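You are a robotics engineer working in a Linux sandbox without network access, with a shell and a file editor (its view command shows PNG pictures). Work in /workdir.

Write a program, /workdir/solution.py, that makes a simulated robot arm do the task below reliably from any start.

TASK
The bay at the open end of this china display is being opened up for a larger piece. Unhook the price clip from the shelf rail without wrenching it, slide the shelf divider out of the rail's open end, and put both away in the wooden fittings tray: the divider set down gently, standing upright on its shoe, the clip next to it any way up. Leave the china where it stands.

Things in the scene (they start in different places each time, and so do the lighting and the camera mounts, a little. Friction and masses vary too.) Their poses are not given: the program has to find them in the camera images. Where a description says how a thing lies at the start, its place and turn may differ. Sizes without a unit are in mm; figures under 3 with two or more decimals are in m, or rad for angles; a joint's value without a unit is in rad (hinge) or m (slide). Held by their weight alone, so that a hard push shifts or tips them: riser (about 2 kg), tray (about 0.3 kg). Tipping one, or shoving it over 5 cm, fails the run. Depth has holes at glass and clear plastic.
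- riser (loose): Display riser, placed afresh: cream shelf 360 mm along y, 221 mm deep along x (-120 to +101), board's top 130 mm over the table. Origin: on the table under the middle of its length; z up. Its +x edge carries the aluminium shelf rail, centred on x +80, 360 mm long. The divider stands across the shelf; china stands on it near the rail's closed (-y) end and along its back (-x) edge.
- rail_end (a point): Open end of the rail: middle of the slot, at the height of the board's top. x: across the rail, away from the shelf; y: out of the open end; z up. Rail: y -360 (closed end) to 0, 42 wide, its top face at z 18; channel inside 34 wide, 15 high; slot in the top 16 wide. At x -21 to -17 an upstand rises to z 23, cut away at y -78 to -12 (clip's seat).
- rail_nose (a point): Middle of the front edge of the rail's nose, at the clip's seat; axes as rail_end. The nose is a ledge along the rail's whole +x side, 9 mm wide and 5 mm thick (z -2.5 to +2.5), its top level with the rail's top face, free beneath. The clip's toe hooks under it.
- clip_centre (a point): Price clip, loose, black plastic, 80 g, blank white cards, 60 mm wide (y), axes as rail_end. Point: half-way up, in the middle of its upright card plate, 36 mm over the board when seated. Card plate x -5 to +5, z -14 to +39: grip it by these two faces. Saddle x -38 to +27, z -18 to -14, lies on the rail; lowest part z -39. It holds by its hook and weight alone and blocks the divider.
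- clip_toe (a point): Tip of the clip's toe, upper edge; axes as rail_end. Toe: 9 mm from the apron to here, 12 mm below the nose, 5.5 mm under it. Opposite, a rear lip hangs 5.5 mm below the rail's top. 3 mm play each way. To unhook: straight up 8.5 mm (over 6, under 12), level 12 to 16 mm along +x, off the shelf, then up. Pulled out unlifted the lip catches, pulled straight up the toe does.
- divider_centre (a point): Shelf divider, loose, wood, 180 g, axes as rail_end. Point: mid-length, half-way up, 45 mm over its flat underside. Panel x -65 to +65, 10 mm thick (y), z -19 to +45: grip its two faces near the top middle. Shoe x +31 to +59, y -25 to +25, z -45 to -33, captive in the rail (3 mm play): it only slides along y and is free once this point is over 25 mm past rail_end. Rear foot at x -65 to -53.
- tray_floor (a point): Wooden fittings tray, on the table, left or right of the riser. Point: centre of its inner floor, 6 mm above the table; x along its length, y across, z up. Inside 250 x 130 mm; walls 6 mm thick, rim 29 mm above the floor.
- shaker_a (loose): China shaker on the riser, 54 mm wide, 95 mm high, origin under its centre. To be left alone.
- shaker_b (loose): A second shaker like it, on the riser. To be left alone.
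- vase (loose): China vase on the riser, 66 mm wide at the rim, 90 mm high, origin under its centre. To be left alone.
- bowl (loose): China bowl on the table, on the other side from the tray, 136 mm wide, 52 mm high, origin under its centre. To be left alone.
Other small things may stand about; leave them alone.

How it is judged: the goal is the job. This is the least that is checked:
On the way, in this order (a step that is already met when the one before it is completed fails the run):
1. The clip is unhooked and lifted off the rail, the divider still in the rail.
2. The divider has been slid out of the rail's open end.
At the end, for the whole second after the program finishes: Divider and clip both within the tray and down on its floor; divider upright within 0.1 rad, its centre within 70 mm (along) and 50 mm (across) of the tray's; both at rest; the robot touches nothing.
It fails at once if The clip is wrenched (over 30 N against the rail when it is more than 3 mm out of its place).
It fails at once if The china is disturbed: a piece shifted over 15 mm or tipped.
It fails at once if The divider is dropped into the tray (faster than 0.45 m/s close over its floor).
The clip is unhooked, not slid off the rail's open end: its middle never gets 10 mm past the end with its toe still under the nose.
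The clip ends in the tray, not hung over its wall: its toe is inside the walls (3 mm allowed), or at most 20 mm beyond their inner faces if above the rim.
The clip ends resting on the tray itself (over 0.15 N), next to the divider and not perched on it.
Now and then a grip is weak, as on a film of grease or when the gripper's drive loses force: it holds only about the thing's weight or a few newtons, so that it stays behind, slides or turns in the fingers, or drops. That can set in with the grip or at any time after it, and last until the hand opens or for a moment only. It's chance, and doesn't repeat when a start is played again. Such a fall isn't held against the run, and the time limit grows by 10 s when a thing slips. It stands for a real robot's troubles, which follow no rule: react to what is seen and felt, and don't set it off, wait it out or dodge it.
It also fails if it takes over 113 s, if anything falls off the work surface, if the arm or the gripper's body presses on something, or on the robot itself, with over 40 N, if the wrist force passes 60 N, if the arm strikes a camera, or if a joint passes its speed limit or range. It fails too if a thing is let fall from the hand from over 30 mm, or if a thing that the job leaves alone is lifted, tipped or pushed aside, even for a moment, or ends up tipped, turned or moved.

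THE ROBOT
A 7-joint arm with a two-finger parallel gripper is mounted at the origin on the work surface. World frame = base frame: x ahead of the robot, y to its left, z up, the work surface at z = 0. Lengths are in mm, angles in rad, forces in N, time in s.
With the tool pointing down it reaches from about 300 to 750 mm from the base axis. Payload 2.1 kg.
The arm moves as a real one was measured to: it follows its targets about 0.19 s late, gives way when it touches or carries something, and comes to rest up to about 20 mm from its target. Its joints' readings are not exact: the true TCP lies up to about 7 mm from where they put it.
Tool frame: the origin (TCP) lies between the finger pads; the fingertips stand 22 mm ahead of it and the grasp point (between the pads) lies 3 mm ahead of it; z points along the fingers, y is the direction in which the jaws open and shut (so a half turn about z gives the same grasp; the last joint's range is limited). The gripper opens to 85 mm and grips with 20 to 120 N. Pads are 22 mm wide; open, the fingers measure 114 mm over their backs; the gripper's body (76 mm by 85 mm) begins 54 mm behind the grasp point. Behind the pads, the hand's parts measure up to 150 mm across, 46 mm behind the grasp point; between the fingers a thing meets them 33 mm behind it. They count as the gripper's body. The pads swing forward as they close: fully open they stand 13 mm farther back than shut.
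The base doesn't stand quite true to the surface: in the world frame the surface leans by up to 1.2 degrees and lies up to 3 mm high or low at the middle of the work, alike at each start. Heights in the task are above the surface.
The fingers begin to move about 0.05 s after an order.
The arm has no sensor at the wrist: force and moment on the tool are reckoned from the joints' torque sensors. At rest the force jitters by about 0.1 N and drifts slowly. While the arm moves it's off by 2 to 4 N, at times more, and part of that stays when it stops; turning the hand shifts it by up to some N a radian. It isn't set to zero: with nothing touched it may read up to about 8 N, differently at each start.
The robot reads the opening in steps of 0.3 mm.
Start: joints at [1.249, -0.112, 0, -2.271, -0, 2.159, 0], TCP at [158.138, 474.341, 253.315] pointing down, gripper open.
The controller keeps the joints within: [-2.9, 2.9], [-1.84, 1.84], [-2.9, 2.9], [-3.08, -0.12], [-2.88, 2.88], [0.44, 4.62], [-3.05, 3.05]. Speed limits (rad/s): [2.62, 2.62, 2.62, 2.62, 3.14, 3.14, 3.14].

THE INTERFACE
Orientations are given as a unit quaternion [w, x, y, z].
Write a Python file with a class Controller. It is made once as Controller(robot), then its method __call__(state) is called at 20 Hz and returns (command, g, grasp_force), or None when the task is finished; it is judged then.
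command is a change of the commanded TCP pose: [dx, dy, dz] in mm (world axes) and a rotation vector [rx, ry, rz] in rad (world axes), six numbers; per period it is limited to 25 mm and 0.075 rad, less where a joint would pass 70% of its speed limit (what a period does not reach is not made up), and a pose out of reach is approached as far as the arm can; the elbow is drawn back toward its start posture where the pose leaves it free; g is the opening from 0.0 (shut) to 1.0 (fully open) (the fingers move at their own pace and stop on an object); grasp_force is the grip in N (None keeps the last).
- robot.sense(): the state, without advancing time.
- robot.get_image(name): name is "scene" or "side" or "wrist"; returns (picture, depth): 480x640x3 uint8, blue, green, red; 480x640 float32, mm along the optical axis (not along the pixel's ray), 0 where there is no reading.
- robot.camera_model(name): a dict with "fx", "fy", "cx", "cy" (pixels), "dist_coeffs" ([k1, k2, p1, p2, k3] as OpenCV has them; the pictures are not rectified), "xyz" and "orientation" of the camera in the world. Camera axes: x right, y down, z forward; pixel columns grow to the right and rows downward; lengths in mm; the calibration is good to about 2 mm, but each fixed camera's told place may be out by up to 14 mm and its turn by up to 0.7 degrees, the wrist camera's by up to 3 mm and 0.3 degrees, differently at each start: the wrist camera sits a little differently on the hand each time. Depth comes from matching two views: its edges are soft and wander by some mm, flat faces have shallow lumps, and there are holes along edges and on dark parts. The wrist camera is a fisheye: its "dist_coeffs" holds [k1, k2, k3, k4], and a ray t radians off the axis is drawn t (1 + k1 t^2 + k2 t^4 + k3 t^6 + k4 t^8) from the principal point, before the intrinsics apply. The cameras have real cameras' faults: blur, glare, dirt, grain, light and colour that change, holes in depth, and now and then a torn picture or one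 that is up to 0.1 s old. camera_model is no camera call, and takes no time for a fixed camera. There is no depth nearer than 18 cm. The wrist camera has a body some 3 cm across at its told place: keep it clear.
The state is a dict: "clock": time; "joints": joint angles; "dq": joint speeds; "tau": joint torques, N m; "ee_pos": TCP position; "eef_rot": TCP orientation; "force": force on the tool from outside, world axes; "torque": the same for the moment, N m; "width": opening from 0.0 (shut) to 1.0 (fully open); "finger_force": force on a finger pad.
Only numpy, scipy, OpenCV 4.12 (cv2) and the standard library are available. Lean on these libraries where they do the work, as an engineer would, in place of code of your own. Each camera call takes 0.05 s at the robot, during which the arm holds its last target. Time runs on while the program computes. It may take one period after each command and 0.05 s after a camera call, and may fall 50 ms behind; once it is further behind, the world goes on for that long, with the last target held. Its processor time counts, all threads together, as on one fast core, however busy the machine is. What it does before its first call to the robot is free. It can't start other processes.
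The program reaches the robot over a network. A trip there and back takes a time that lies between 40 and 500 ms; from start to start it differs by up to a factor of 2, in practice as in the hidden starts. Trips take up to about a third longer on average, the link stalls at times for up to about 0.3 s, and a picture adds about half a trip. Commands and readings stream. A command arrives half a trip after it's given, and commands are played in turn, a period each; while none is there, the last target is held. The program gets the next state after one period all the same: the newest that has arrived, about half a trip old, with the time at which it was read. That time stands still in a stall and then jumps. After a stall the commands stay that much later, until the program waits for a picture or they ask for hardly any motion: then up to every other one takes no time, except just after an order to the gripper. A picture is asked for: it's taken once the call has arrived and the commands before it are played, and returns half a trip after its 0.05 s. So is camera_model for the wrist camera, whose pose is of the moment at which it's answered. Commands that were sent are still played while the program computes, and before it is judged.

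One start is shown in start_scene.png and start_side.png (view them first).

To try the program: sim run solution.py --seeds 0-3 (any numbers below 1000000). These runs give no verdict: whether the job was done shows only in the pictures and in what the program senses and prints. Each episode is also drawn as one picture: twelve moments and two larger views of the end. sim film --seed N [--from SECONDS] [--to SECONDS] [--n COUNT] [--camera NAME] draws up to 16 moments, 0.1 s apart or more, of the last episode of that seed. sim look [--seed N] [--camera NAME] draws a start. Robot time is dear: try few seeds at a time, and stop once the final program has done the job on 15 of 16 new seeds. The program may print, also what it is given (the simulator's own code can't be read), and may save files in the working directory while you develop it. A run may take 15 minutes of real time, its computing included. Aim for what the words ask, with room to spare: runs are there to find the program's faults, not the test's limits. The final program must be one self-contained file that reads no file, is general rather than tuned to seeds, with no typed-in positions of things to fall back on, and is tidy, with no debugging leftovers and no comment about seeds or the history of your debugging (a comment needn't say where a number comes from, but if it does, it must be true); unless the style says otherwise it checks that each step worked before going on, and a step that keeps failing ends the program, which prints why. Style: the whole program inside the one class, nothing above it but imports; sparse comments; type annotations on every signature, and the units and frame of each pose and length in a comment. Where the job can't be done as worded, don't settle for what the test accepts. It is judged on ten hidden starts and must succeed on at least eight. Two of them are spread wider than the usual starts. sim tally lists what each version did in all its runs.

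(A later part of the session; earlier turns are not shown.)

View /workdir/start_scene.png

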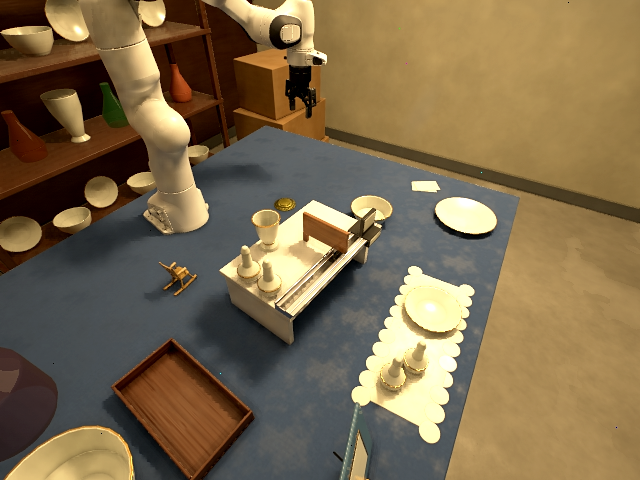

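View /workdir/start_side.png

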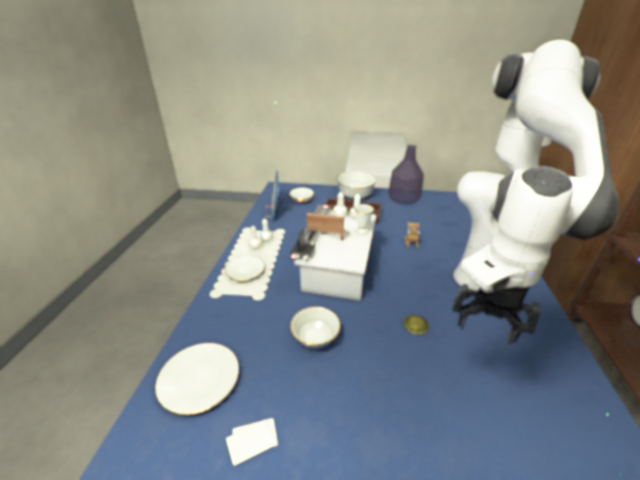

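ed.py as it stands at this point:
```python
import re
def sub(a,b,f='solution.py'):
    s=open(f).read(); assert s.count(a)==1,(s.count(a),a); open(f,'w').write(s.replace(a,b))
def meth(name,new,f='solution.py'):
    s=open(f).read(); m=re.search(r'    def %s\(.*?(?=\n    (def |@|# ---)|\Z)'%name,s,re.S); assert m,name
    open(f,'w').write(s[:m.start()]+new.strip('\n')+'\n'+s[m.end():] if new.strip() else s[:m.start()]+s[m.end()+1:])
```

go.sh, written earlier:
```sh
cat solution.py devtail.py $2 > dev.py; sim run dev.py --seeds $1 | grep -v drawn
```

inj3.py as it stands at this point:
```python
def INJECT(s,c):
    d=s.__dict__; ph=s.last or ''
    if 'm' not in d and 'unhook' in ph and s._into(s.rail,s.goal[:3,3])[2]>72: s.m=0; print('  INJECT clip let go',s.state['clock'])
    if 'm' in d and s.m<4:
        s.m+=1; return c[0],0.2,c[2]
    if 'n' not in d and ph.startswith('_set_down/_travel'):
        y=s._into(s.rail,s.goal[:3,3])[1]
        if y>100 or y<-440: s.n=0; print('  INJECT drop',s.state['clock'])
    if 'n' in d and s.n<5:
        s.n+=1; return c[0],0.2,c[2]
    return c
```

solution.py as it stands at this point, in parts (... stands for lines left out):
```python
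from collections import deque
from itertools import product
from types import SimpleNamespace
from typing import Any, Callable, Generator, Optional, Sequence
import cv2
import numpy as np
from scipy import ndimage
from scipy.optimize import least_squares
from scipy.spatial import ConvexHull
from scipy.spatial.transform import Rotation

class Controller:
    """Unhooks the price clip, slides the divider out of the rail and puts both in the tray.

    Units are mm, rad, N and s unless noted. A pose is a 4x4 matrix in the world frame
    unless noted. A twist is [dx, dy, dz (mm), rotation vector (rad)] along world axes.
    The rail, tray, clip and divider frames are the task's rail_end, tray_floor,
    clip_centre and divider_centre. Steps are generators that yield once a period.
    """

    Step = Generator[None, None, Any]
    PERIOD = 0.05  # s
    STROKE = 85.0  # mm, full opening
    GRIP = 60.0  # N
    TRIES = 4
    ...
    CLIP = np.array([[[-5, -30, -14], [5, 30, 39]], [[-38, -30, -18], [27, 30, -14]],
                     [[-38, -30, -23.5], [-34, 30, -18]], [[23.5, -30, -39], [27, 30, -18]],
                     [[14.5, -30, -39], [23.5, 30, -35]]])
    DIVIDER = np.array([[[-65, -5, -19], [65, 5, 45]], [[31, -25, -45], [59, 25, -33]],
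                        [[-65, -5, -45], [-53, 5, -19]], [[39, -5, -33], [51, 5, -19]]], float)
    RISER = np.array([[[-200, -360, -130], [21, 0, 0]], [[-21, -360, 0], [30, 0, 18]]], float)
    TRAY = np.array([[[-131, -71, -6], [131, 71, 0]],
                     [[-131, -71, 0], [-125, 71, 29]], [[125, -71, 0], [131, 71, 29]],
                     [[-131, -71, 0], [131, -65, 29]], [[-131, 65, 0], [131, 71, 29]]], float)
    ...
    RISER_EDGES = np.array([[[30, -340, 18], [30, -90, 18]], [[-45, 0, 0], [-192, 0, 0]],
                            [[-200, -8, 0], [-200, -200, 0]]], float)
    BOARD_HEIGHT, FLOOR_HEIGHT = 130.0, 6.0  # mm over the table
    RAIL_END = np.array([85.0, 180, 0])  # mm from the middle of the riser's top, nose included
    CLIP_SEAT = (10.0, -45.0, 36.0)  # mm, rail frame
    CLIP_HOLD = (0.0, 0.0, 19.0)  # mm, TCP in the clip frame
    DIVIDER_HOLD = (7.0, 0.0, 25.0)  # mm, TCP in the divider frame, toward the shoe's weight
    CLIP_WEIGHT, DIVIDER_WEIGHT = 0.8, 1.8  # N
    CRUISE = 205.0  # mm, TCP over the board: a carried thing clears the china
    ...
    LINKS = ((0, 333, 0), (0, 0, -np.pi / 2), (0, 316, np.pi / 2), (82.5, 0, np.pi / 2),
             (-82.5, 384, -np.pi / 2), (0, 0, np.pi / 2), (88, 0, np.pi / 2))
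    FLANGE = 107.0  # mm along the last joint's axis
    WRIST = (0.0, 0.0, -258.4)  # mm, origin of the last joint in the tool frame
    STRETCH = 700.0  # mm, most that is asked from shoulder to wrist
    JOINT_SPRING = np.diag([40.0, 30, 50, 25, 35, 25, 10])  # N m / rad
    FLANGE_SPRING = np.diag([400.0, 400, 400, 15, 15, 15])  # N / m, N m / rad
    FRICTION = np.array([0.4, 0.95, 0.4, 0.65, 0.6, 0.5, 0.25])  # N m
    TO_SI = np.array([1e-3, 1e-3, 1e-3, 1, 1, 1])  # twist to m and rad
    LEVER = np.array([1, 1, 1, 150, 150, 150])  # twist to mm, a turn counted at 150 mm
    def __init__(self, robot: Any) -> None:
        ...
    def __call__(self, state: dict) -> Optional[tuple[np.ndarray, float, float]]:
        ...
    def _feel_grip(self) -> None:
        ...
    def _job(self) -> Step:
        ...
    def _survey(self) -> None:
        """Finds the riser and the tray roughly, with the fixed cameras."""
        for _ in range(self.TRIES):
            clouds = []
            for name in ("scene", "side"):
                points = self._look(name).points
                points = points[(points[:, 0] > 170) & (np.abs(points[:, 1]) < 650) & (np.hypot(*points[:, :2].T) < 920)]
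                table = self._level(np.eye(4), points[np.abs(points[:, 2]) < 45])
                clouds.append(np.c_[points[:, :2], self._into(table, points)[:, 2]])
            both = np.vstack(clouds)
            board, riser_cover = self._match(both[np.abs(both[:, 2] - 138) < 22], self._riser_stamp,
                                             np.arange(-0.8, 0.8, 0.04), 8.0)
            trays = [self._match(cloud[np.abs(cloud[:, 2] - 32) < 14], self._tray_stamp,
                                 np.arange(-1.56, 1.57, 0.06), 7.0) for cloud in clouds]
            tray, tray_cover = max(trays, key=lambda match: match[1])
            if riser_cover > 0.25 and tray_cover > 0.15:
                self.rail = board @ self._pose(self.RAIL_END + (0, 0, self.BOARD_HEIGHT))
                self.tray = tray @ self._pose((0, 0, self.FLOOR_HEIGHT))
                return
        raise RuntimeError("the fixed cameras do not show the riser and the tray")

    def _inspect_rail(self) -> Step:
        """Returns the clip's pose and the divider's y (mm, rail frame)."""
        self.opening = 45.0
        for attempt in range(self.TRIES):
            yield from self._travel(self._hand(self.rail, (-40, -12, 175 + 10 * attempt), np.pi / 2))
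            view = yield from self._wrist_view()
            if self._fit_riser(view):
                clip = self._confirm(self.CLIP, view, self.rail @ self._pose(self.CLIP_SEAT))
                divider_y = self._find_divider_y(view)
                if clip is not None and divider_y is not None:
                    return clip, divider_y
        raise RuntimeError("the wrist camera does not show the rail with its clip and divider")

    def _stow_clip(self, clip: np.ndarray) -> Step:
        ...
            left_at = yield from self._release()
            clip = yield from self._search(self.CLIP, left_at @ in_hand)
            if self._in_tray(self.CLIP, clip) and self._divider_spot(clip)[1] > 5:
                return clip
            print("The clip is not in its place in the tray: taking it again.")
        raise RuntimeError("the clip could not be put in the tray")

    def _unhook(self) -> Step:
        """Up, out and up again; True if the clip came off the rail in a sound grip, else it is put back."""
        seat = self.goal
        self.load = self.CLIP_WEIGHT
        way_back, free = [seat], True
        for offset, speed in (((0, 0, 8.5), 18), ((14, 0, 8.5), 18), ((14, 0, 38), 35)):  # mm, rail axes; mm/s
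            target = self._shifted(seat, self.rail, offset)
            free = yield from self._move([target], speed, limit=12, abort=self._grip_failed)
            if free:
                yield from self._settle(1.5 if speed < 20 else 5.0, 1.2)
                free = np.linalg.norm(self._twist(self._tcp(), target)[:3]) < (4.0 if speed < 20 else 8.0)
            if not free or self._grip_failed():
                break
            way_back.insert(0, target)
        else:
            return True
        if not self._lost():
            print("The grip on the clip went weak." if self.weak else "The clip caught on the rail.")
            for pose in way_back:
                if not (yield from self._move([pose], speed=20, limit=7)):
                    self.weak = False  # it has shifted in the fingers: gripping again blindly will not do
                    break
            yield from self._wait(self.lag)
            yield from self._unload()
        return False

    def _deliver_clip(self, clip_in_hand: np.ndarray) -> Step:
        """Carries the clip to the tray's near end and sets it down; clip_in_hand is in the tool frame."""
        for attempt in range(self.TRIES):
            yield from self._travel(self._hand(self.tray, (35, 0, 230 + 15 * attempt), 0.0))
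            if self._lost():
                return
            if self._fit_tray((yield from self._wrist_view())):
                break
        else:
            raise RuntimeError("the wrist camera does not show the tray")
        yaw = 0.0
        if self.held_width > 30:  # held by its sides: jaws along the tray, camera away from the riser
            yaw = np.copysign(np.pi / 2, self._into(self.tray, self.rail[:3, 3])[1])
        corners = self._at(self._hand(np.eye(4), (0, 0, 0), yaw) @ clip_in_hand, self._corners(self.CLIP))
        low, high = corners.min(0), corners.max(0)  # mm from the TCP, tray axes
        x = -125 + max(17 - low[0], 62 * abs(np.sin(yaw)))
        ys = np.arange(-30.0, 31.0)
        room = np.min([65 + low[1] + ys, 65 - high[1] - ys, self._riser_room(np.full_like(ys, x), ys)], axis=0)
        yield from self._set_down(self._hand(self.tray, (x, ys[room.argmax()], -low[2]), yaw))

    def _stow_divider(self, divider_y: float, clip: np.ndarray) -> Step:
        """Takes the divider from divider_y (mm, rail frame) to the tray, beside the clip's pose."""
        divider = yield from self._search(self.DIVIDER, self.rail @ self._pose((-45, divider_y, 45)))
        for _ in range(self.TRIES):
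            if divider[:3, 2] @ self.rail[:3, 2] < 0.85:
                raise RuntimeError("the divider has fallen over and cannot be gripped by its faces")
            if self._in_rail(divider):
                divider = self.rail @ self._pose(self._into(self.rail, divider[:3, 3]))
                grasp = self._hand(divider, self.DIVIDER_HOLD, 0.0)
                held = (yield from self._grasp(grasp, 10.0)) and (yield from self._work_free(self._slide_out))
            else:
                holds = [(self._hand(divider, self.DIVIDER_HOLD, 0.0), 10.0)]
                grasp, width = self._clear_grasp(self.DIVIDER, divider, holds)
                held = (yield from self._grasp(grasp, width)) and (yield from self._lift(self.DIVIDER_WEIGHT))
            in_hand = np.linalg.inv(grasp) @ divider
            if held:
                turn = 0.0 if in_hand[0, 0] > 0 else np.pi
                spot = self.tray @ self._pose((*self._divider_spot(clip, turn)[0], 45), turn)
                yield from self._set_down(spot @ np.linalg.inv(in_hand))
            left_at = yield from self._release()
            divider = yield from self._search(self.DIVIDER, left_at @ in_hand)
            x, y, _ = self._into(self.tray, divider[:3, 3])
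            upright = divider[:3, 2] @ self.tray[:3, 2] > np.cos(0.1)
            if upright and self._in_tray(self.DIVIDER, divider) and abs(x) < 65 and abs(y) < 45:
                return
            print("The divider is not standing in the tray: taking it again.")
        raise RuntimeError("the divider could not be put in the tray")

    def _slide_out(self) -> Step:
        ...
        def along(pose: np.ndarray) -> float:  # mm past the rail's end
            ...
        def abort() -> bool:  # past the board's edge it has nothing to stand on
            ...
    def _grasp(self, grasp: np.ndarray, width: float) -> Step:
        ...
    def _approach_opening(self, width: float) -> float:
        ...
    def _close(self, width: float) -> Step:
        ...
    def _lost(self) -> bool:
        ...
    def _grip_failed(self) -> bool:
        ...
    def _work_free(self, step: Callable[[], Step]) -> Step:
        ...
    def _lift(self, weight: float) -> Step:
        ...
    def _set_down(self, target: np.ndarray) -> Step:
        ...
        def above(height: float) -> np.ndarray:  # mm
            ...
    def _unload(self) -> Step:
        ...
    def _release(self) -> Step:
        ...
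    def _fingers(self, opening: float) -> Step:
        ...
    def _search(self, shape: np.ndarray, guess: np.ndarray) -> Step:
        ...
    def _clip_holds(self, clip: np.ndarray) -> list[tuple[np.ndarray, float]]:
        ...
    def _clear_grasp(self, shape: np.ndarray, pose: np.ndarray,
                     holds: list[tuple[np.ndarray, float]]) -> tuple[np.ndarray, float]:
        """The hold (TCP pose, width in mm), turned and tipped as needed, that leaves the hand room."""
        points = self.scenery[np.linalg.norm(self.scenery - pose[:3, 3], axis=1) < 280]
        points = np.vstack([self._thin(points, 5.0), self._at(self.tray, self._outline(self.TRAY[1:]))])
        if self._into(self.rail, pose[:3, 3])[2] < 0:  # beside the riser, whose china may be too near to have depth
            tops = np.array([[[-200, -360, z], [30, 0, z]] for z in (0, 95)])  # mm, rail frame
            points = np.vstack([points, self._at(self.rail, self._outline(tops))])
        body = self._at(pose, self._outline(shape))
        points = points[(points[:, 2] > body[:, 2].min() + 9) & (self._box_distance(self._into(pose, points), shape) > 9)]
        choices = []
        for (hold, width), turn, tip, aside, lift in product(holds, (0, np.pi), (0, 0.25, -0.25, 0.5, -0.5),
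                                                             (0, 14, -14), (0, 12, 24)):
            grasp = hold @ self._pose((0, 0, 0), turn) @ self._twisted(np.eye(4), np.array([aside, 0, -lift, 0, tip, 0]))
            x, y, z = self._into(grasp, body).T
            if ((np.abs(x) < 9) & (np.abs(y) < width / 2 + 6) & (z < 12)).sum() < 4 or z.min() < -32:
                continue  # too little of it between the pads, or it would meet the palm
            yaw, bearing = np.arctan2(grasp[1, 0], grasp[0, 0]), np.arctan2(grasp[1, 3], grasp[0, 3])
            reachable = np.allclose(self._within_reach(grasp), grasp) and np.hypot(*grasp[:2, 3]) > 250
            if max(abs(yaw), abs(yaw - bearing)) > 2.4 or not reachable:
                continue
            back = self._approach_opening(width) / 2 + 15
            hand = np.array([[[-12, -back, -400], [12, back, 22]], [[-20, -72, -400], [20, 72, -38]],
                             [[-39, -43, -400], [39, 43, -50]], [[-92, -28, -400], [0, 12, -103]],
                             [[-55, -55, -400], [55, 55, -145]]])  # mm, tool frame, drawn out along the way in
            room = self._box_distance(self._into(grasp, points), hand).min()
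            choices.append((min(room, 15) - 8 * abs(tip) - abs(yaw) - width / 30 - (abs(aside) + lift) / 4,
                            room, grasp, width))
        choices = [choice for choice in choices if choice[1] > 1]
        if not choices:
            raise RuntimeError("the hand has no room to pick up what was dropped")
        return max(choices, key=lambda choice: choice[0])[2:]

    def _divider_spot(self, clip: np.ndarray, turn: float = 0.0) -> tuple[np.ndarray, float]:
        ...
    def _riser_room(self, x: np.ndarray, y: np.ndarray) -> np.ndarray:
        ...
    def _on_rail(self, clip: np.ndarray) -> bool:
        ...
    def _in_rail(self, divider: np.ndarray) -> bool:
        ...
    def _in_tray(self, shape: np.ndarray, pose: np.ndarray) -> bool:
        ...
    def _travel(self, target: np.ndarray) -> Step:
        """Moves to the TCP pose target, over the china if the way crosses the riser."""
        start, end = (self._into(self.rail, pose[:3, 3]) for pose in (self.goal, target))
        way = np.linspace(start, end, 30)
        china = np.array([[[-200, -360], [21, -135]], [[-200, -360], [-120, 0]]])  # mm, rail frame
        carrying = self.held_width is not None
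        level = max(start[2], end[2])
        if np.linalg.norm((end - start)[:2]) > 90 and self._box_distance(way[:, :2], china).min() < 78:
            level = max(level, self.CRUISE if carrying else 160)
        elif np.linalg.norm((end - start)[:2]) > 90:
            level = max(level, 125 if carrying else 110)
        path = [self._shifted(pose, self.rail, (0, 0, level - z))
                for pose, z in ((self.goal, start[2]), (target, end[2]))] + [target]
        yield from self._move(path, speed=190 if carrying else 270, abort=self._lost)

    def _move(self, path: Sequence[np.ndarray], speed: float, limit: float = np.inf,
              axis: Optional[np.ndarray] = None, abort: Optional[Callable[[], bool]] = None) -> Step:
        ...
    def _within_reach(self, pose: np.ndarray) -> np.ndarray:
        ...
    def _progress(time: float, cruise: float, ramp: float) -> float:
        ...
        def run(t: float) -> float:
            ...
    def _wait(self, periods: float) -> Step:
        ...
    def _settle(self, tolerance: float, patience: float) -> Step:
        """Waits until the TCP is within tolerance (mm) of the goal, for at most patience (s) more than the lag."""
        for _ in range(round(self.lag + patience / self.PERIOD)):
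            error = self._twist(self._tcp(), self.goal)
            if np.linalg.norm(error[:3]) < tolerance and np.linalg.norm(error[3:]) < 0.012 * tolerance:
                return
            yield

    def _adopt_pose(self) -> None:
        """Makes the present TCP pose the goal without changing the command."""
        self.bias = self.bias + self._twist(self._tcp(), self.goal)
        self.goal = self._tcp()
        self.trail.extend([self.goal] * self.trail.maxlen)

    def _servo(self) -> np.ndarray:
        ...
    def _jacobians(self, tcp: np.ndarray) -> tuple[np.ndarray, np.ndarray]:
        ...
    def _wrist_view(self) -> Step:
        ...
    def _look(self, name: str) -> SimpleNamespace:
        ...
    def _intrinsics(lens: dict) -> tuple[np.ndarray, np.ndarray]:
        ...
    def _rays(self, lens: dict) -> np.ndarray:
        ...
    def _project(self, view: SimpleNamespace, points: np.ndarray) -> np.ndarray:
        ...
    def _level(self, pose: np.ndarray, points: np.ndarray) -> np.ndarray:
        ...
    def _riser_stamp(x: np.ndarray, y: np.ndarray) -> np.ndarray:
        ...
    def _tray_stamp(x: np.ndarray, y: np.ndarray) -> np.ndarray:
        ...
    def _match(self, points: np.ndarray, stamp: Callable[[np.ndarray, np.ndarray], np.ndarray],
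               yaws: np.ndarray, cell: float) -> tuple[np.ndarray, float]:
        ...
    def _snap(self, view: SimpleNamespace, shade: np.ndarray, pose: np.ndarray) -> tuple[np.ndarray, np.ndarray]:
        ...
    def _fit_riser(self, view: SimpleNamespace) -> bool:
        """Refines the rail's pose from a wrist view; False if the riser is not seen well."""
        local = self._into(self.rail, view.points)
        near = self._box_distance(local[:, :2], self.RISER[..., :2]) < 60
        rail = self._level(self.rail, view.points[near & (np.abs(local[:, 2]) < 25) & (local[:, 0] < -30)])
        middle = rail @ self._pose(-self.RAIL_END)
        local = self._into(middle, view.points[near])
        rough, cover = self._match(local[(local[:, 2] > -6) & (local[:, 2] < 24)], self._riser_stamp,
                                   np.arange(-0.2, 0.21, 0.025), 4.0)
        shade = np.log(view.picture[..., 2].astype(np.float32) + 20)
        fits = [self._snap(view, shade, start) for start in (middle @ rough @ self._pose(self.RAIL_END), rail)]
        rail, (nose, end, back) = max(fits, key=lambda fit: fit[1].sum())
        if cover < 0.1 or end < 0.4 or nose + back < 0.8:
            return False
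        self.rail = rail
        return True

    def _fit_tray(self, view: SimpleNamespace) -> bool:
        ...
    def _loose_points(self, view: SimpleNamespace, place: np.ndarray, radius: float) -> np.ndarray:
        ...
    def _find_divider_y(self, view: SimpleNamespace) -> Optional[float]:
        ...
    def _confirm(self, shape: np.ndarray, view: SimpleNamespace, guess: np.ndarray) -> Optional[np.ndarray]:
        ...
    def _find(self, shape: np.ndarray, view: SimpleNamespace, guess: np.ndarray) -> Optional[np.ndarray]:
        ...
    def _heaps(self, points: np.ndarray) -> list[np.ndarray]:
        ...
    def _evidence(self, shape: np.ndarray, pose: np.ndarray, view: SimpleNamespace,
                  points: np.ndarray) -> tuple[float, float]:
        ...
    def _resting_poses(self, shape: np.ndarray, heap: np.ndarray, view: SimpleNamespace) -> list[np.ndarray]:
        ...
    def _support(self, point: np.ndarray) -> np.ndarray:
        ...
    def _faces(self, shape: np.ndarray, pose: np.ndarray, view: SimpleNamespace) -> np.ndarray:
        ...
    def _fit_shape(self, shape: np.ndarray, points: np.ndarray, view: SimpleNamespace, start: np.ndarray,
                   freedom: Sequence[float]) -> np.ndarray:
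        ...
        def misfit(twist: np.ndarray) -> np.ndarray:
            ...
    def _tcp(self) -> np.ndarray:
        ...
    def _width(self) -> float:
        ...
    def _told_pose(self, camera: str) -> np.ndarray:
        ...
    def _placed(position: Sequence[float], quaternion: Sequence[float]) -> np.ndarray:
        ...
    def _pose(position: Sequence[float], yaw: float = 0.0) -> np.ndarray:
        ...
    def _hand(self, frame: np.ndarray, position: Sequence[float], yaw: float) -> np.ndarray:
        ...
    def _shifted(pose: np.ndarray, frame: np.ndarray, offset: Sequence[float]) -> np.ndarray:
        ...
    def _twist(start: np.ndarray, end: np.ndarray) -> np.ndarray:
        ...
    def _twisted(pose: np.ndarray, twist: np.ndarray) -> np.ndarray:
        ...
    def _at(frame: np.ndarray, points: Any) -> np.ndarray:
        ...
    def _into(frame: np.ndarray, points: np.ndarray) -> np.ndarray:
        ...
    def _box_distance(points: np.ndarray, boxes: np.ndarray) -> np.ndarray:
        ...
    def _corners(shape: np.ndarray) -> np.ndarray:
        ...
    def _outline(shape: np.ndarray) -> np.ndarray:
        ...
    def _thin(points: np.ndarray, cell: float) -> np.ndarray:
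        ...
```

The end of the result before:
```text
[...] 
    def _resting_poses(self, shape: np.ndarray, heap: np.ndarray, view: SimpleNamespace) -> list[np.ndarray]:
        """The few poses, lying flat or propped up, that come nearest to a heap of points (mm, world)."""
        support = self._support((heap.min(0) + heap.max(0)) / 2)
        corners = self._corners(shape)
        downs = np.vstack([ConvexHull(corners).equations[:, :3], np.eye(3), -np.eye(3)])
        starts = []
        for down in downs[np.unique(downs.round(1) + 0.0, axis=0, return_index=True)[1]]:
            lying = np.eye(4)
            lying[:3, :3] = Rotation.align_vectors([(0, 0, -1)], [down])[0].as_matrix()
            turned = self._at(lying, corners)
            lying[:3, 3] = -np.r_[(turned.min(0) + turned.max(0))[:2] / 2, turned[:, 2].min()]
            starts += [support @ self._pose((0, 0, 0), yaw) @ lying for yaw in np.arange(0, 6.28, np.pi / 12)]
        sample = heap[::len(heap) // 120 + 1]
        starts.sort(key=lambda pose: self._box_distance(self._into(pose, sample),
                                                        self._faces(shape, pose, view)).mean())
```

```bash
cd /workdir; python3 - <<'E'
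from ed import *
meth('_unhook','''
    def _unhook(self) -> Step:
        """Up, out and up again; True if the clip came off the rail in a sound grip, else it is put back."""
        seat = self.goal
        way_back = [seat]
        self.load = self.CLIP_WEIGHT
        # Offset from the seat (mm, rail axes), speed (mm/s), tolerance (mm).
        for offset, speed, tolerance in (((0, 0, 8.5), 18, 1.5), ((14, 0, 8.5), 18, 1.5), ((14, 0, 38), 35, 5.0)):
            target = self._shifted(seat, self.rail, offset)
            if not (yield from self._move([target], speed, limit=12, abort=self._grip_failed)):
                break
            yield from self._settle(tolerance, 1.2)
            if self._miss(target) > tolerance + 2.5 or self._grip_failed():
                break
            way_back.insert(0, target)
        else:
            return True
        if not self._lost():
            print("The grip on the clip went weak." if self.weak else "The clip caught on the rail.")
            for pose in way_back:
                yield from self._move([pose], speed=20, limit=7)
                yield from self._settle(2.0, 0.4)
                if self._miss(pose) > 5:
                    self.weak = False  # it has shifted in the fingers, so it needs a look, not just a new grip
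                    break
            yield from self._unload()
        return False
''')
sub("""    def _adopt_pose(self)""","""    def _miss(self, pose: np.ndarray) -> float:
        \"\"\"Distance (mm) from the TCP to a pose.\"\"\"
        return float(np.linalg.norm(pose[:3, 3] - self.state["ee_pos"]))

    def _adopt_pose(self)""")
sub("""                points = points[(points[:, 0] > 170) & (np.abs(points[:, 1]) < 650) & (np.hypot(*points[:, :2].T) < 920)]
""","""                x, y, _ = points.T
                points = points[(x > 170) & (np.abs(y) < 650) & (np.hypot(x, y) < 920)]  # mm, world: the work area
""")
sub("""        points = points[(points[:, 2] > body[:, 2].min() + 9) & (self._box_distance(self._into(pose, points), shape) > 9)]
""","""        points = points[points[:, 2] > body[:, 2].min() + 9]
        points = points[self._box_distance(self._into(pose, points), shape) > 9]
""")
sub("""            grasp = hold @ self._pose((0, 0, 0), turn) @ self._twisted(np.eye(4), np.array([aside, 0, -lift, 0, tip, 0]))
""","""            change = self._twisted(np.eye(4), np.array([aside, 0, -lift, 0, tip, 0]))  # mm and rad, tool frame
            grasp = hold @ self._pose((0, 0, 0), turn) @ change
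""")
sub("end < 0.4 or nose + back < 0.8","end < 0.3 or nose + back < 0.7")
sub("""        self.opening = 45.0
""","""        self.opening = 45.0  # mm
""")
sub("""clip_centre and divider_centre. Steps""","""clip_centre and divider_centre. A position passed with a frame to _hand, _shifted or
    _at is in mm along that frame's axes. Steps""")
sub("Steps are generators that yield once a period.\n","Steps are generators that yield once a period.\n")
sub("        x = -125 + max(17 - low[0], 62 * abs(np.sin(yaw)))\n","        x = -125 + max(17 - low[0], 62 * abs(np.sin(yaw)))  # mm, tray frame: clip and fingers clear the end wall\n")
sub("        ys = np.arange(-30.0, 31.0)\n","        ys = np.arange(-30.0, 31.0)  # mm, tray frame\n")
sub("        level = max(start[2], end[2])\n","        level = max(start[2], end[2])  # mm, TCP over the board\n")
sub("            x, y, _ = self._into(self.tray, divider[:3, 3])\n","            x, y, _ = self._into(self.tray, divider[:3, 3])  # mm, tray frame\n")
E
cat > inj4.py <<'E'
def INJECT(s,c):
    d=s.__dict__; ph=s.last or ''
    if 'm' not in d and 'unhook' in ph and s._into(s.rail,s.goal[:3,3])[2]>72: s.m=0; print('  INJECT clip let go',s.state['clock'])
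    if 'm' in d and s.m<4:
        s.m+=1; return c[0],0.2,c[2]
    if 'n' not in d and 'slide_out' in ph and s._into(s.rail,s.goal[:3,3])[1]>-45: s.n=0; print('  INJECT divider let go',s.state['clock'])
    if 'n' in d and s.n<5:
        s.n+=1; return c[0],0.15,c[2]
    return c
E
awk 'length>120{print FNR}' solution.py; sh go.sh 14-15 inj4.py
```

```text
seed 14: ran (79.55 s, 2.37 s of it while the program computed)
  peaks (forces smoothed over 0.04 s; joint_speed as a share of its limit): {'wrist_N': 17.15, 'joint_speed': 0.4}
  printed:
      5.2 riser True [529.0, 254.5, 134.8, -0.005, -0.003, 0.098] [0.93, 1.0, 0.9]
      5.2 confirm CLIP [9.9, -44.2, 36.1, 0.004, 0.005, 0.003] [(0.95, 0.01)]
    The grip on the clip went weak.
      INJECT clip let go 14.425
    The grip on the clip went weak.
      23.1 riser True [531.3, 254.6, 133.9, -0.009, -0.001, 0.097] [0.97, 1.0, 0.97]
      23.1 confirm CLIP None [(0.63, 0.76)]
      23.1 find CLIP [22.6, -44.6, 37.2, -0.001, 0.125, -0.012] [(0.93, 0.02), (0.93, 0.02)]
    The clip is not in its place in the tray: taking it again.
      37.4 tray True [547.1, 368.2, 10.5, -0.006, -0.004, 0.078]
      49.2 tray True [547.7, 368.3, 10.3, -0.007, -0.003, 0.078]
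      49.2 confirm CLIP None [(0.43, 0.53)]
      49.2 find CLIP [-74.2, -8.1, 33.8, -0.233, -0.215, -1.568] [(0.92, 0.01), (0.92, 0.01)]
      52.7 riser True [531.4, 253.2, 132.6, -0.01, 0.0, 0.101] [0.93, 1.0, 0.8]
      52.7 confirm DIVIDER [-47.1, -182.2, 45.2, 0.003, 0.001, -0.003] [(0.93, 0.03)]
      INJECT divider let go 60.5333
    The grip on the divider went weak.
      78.0 tray True [548.2, 368.7, 11.4, -0.007, -0.004, 0.077]
      78.0 confirm DIVIDER [47.0, -22.9, 45.1, 0.005, 0.003, -0.0] [(0.9, 0.04)]
    Done: the divider and the clip are in the tray.
      WEAK 9.9-10.3 _work_free/_unhook/_move 21.6
      WEAK 14.8-15.0 _work_free/_unhook/_move 0.0
      WEAK 60.9-61.1 _work_free/_slide_out/_move 0.2
    log d/r_25479597.pkl lag 10.0
seed 15: ran (78.91 s, 2.28 s of it while the program computed)
  peaks (forces smoothed over 0.04 s; joint_speed as a share of its limit): {'wrist_N': 16.68, 'joint_speed': 0.38}
  printed:
      5.3 riser True [576.9, 69.8, 135.8, -0.004, -0.002, -0.147] [0.9, 1.0, 0.9]
      5.3 confirm CLIP [9.4, -45.2, 35.8, -0.003, 0.003, -0.001] [(0.95, 0.0)]
      INJECT clip let go 14.0083
    The grip on the clip went weak.
      22.8 riser True [574.7, 67.5, 134.8, -0.014, -0.006, -0.149] [0.97, 1.0, 0.97]
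      22.8 confirm CLIP [26.7, -45.8, 39.3, 0.014, 0.092, 0.003] [(0.91, 0.04)]
    The clip is not in its place in the tray: taking it again.
      36.5 tray True [507.5, 316.2, 11.9, -0.007, -0.008, 0.018]
      47.7 tray True [507.6, 315.4, 11.5, -0.007, -0.007, 0.009]
      47.7 confirm CLIP None [(0.54, 0.66)]
      47.7 find CLIP [-69.1, -15.1, 33.7, -0.229, -0.23, -1.538] [(0.93, 0.02), (0.93, 0.02)]
      51.5 riser True [574.7, 65.9, 134.2, -0.014, -0.003, -0.147] [0.93, 1.0, 0.87]
      51.5 confirm DIVIDER [-46.0, -151.3, 44.8, 0.002, -0.003, 0.001] [(0.94, 0.02)]
    The grip on the divider went weak.
      INJECT divider let go 60.1417
    The grip on the divider went weak.
      77.4 tray True [508.0, 316.1, 11.5, -0.006, -0.007, 0.011]
      77.4 confirm DIVIDER [47.7, 16.2, 45.3, 0.012, 0.003, -0.001] [(0.89, 0.03)]
    Done: the divider and the clip are in the tray.
      WEAK 14.5-14.7 _work_free/_unhook/_move 0.0
      WEAK 56.0-56.8 _work_free/_slide_out/_move 23.7
      WEAK 60.4-60.7 _work_free/_slide_out/_move 0.2
    log d/r_17638715.pkl lag 9.1
2 run
```

```bash
cd /workdir; sim run solution.py --seeds 100-107
```

```text
seed 100: ran (66.07 s, 1.62 s of it while the program computed)
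  peaks (forces smoothed over 0.04 s; joint_speed as a share of its limit): {'wrist_N': 7.23, 'joint_speed': 0.46}
  printed:
    The grip on the clip went weak.
    Done: the divider and the clip are in the tray.
seed 101: ran (57.64 s, 1.41 s of it while the program computed)
  peaks (forces smoothed over 0.04 s; joint_speed as a share of its limit): {'wrist_N': 8.38, 'joint_speed': 0.45}
  printed:
    Done: the divider and the clip are in the tray.
seed 102: ran (58.12 s, 1.48 s of it while the program computed)
  peaks (forces smoothed over 0.04 s; joint_speed as a share of its limit): {'wrist_N': 6.84, 'joint_speed': 0.26}
  printed:
    Done: the divider and the clip are in the tray.
seed 103: ran (10.36 s, 1.08 s of it while the program computed)
  peaks (forces smoothed over 0.04 s; joint_speed as a share of its limit): {'wrist_N': 1.7, 'joint_speed': 0.25}
  printed:
    Stopped: the wrist camera does not show the rail with its clip and divider
seed 104: ran (51.35 s, 1.6 s of it while the program computed)
  peaks (forces smoothed over 0.04 s; joint_speed as a share of its limit): {'wrist_N': 7.76, 'joint_speed': 0.43}
  printed:
    Done: the divider and the clip are in the tray.
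seed 105: ran (53.74 s, 1.56 s of it while the program computed)
  peaks (forces smoothed over 0.04 s; joint_speed as a share of its limit): {'wrist_N': 9.96, 'joint_speed': 0.42}
  printed:
    Done: the divider and the clip are in the tray.
seed 106: ran (60.1 s, 1.63 s of it while the program computed)
  peaks (forces smoothed over 0.04 s; joint_speed as a share of its limit): {'wrist_N': 7.41, 'joint_speed': 0.32}
  printed:
    The grip on the divider went weak.
    Done: the divider and the clip are in the tray.
seed 107: ran (60.6 s, 1.39 s of it while the program computed)
  peaks (forces smoothed over 0.04 s; joint_speed as a share of its limit): {'wrist_N': 6.34, 'joint_speed': 0.35}
  printed:
    The grip on the clip went weak.
    Done: the divider and the clip are in the tray.
seed 100 drawn, picture: /workdir/pics/film_43_100.png
seed 101 drawn, picture: /workdir/pics/film_43_101.png
seed 102 drawn, picture: /workdir/pics/film_43_102.png
seed 103 drawn, picture: /workdir/pics/film_43_103.png
seed 104 drawn, picture: /workdir/pics/film_43_104.png
seed 105 drawn, picture: /workdir/pics/film_43_105.png
seed 106 drawn, picture: /workdir/pics/film_43_106.png
seed 107 drawn, picture: /workdir/pics/film_43_107.png
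8 run
```

```bash
cd /workdir; sh go.sh 103; python3 pl.py $(ls -t d/r_* | head -1) >/dev/null
```

View /workdir/m2.png

```text
seed 103: ran (10.27 s, 0.84 s of it while the program computed)
  peaks (forces smoothed over 0.04 s; joint_speed as a share of its limit): {'wrist_N': 1.71, 'joint_speed': 0.25}
  printed:
      5.2 riser True [622.2, 114.4, 133.7, -0.006, 0.002, 0.096] [1.0, 1.0, 0.93]
      5.2 confirm CLIP [9.6, -44.3, 36.2, -0.004, 0.003, 0.007] [(0.93, 0.01)]
      6.6 riser True [622.0, 114.3, 133.5, -0.008, 0.002, 0.098] [1.0, 1.0, 0.9]
      6.6 confirm CLIP [9.6, -44.9, 36.2, -0.004, -0.001, 0.001] [(0.96, 0.01)]
      7.7 riser True [622.2, 113.4, 133.6, -0.008, 0.002, 0.097] [1.0, 1.0, 0.9]
      7.7 confirm CLIP [9.8, -44.8, 36.4, -0.001, 0.008, -0.0] [(0.96, 0.02)]
      8.7 riser True [622.1, 113.3, 133.8, -0.008, 0.002, 0.095] [1.0, 1.0, 0.9]
      8.7 confirm CLIP [9.8, -44.9, 35.9, -0.001, 0.009, -0.009] [(0.98, 0.04)]
    Stopped: the wrist camera does not show the rail with its clip and divider
    log d/r_451742414.pkl lag 10.0
1 run
```

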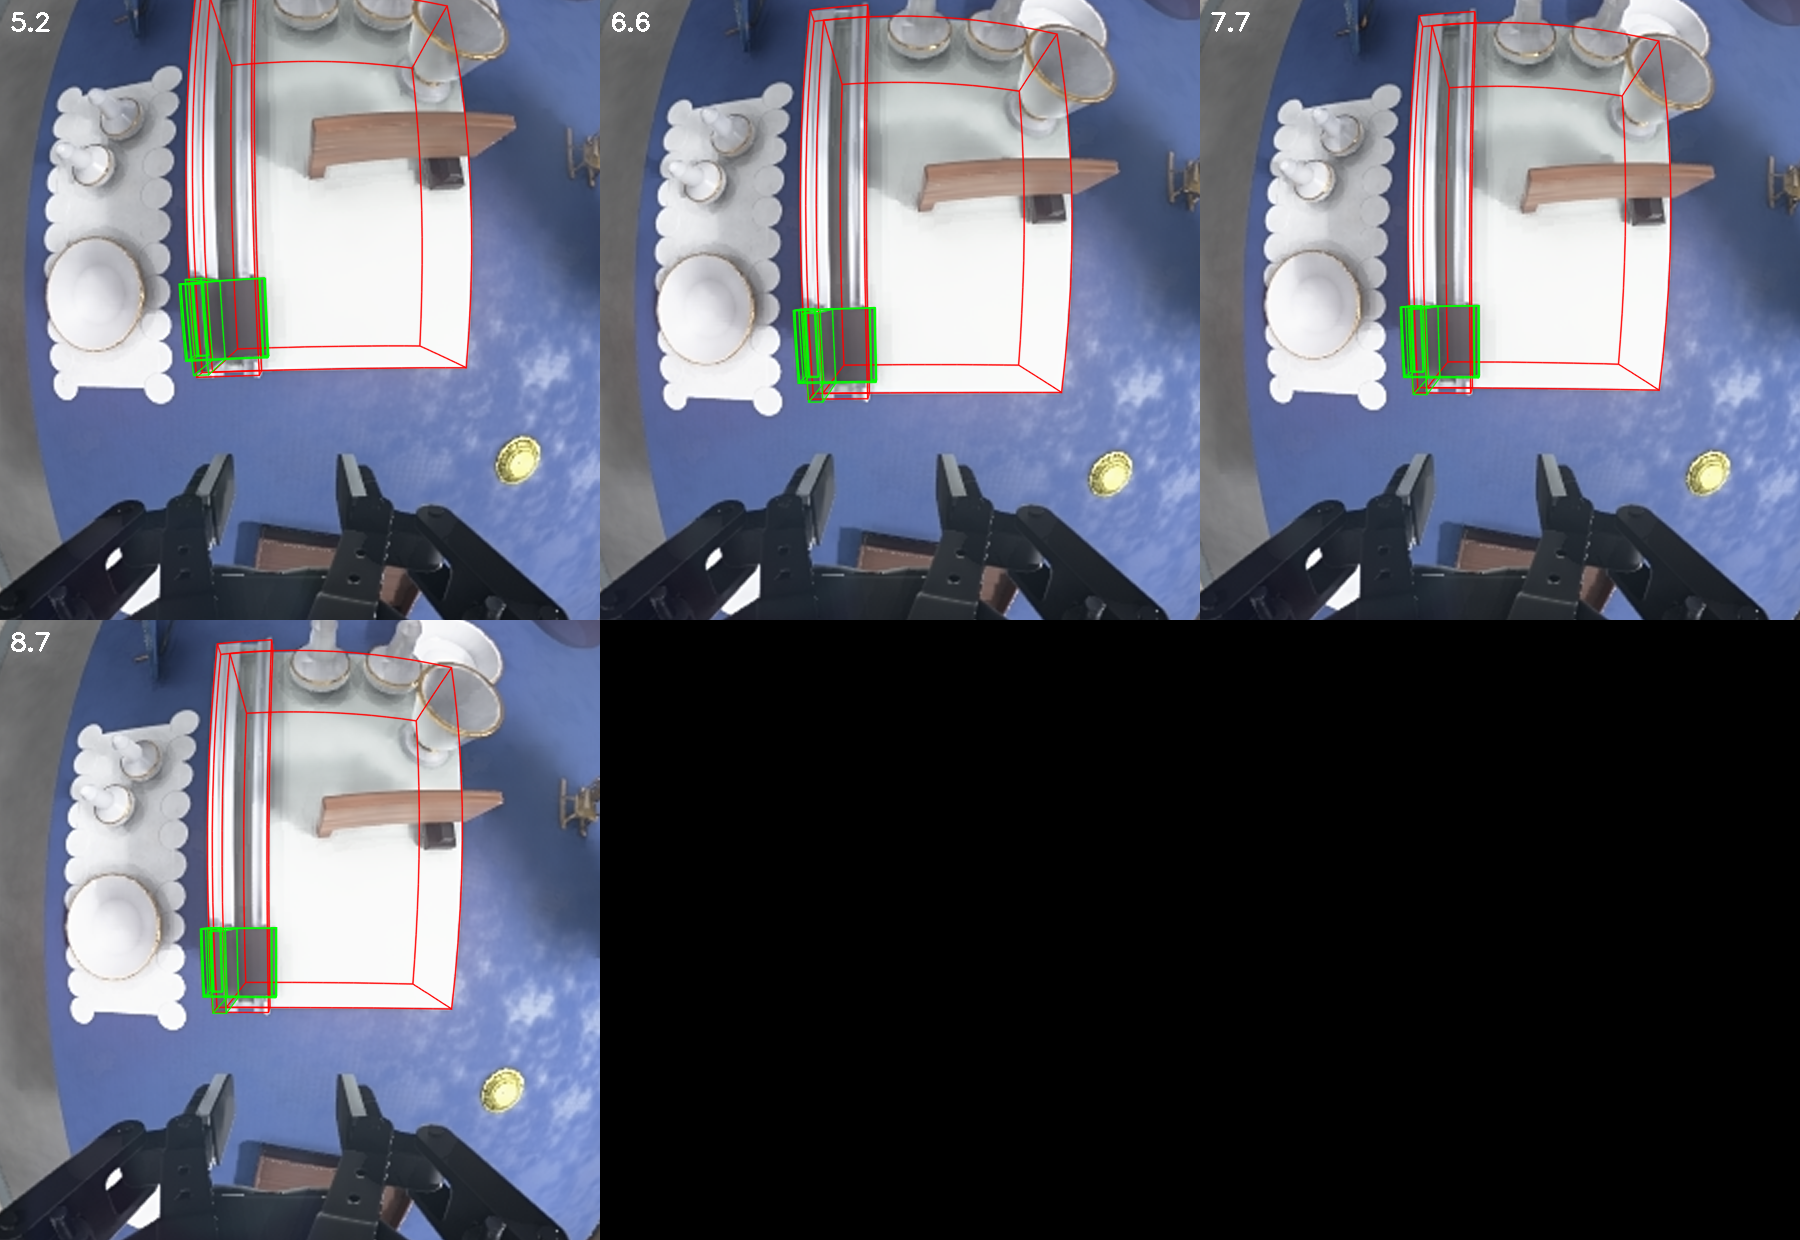

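```bash
cd /workdir; rm -f pics/look_*; for s in 103 $(seq 200 246); do sim look --seed $s --camera scene; done | awk '{print $2}' > looks.txt; python3 -c "
import cv2,numpy as np
F=open('looks.txt').read().split();print(len(F));I=[]
for f,s in zip(F,[103]+list(range(200,247))):
    i=cv2.resize(cv2.imread(f)[150:340,200:430],None,fx=1.1,fy=1.1);cv2.putText(i,str(s),(3,18),0,.6,(0,255,255),2);I.append(i)
cv2.imwrite('m.png',np.vstack([np.hstack(I[k:k+8]) for k in range(0,48,8)]))
cv2.imwrite('m2.png',cv2.resize(cv2.imread(F[0])[140:360,180:460],None,fx=4,fy=4,interpolation=cv2.INTER_CUBIC))"
```

View /workdir/m.png

View /workdir/m2.png

```text
48
```

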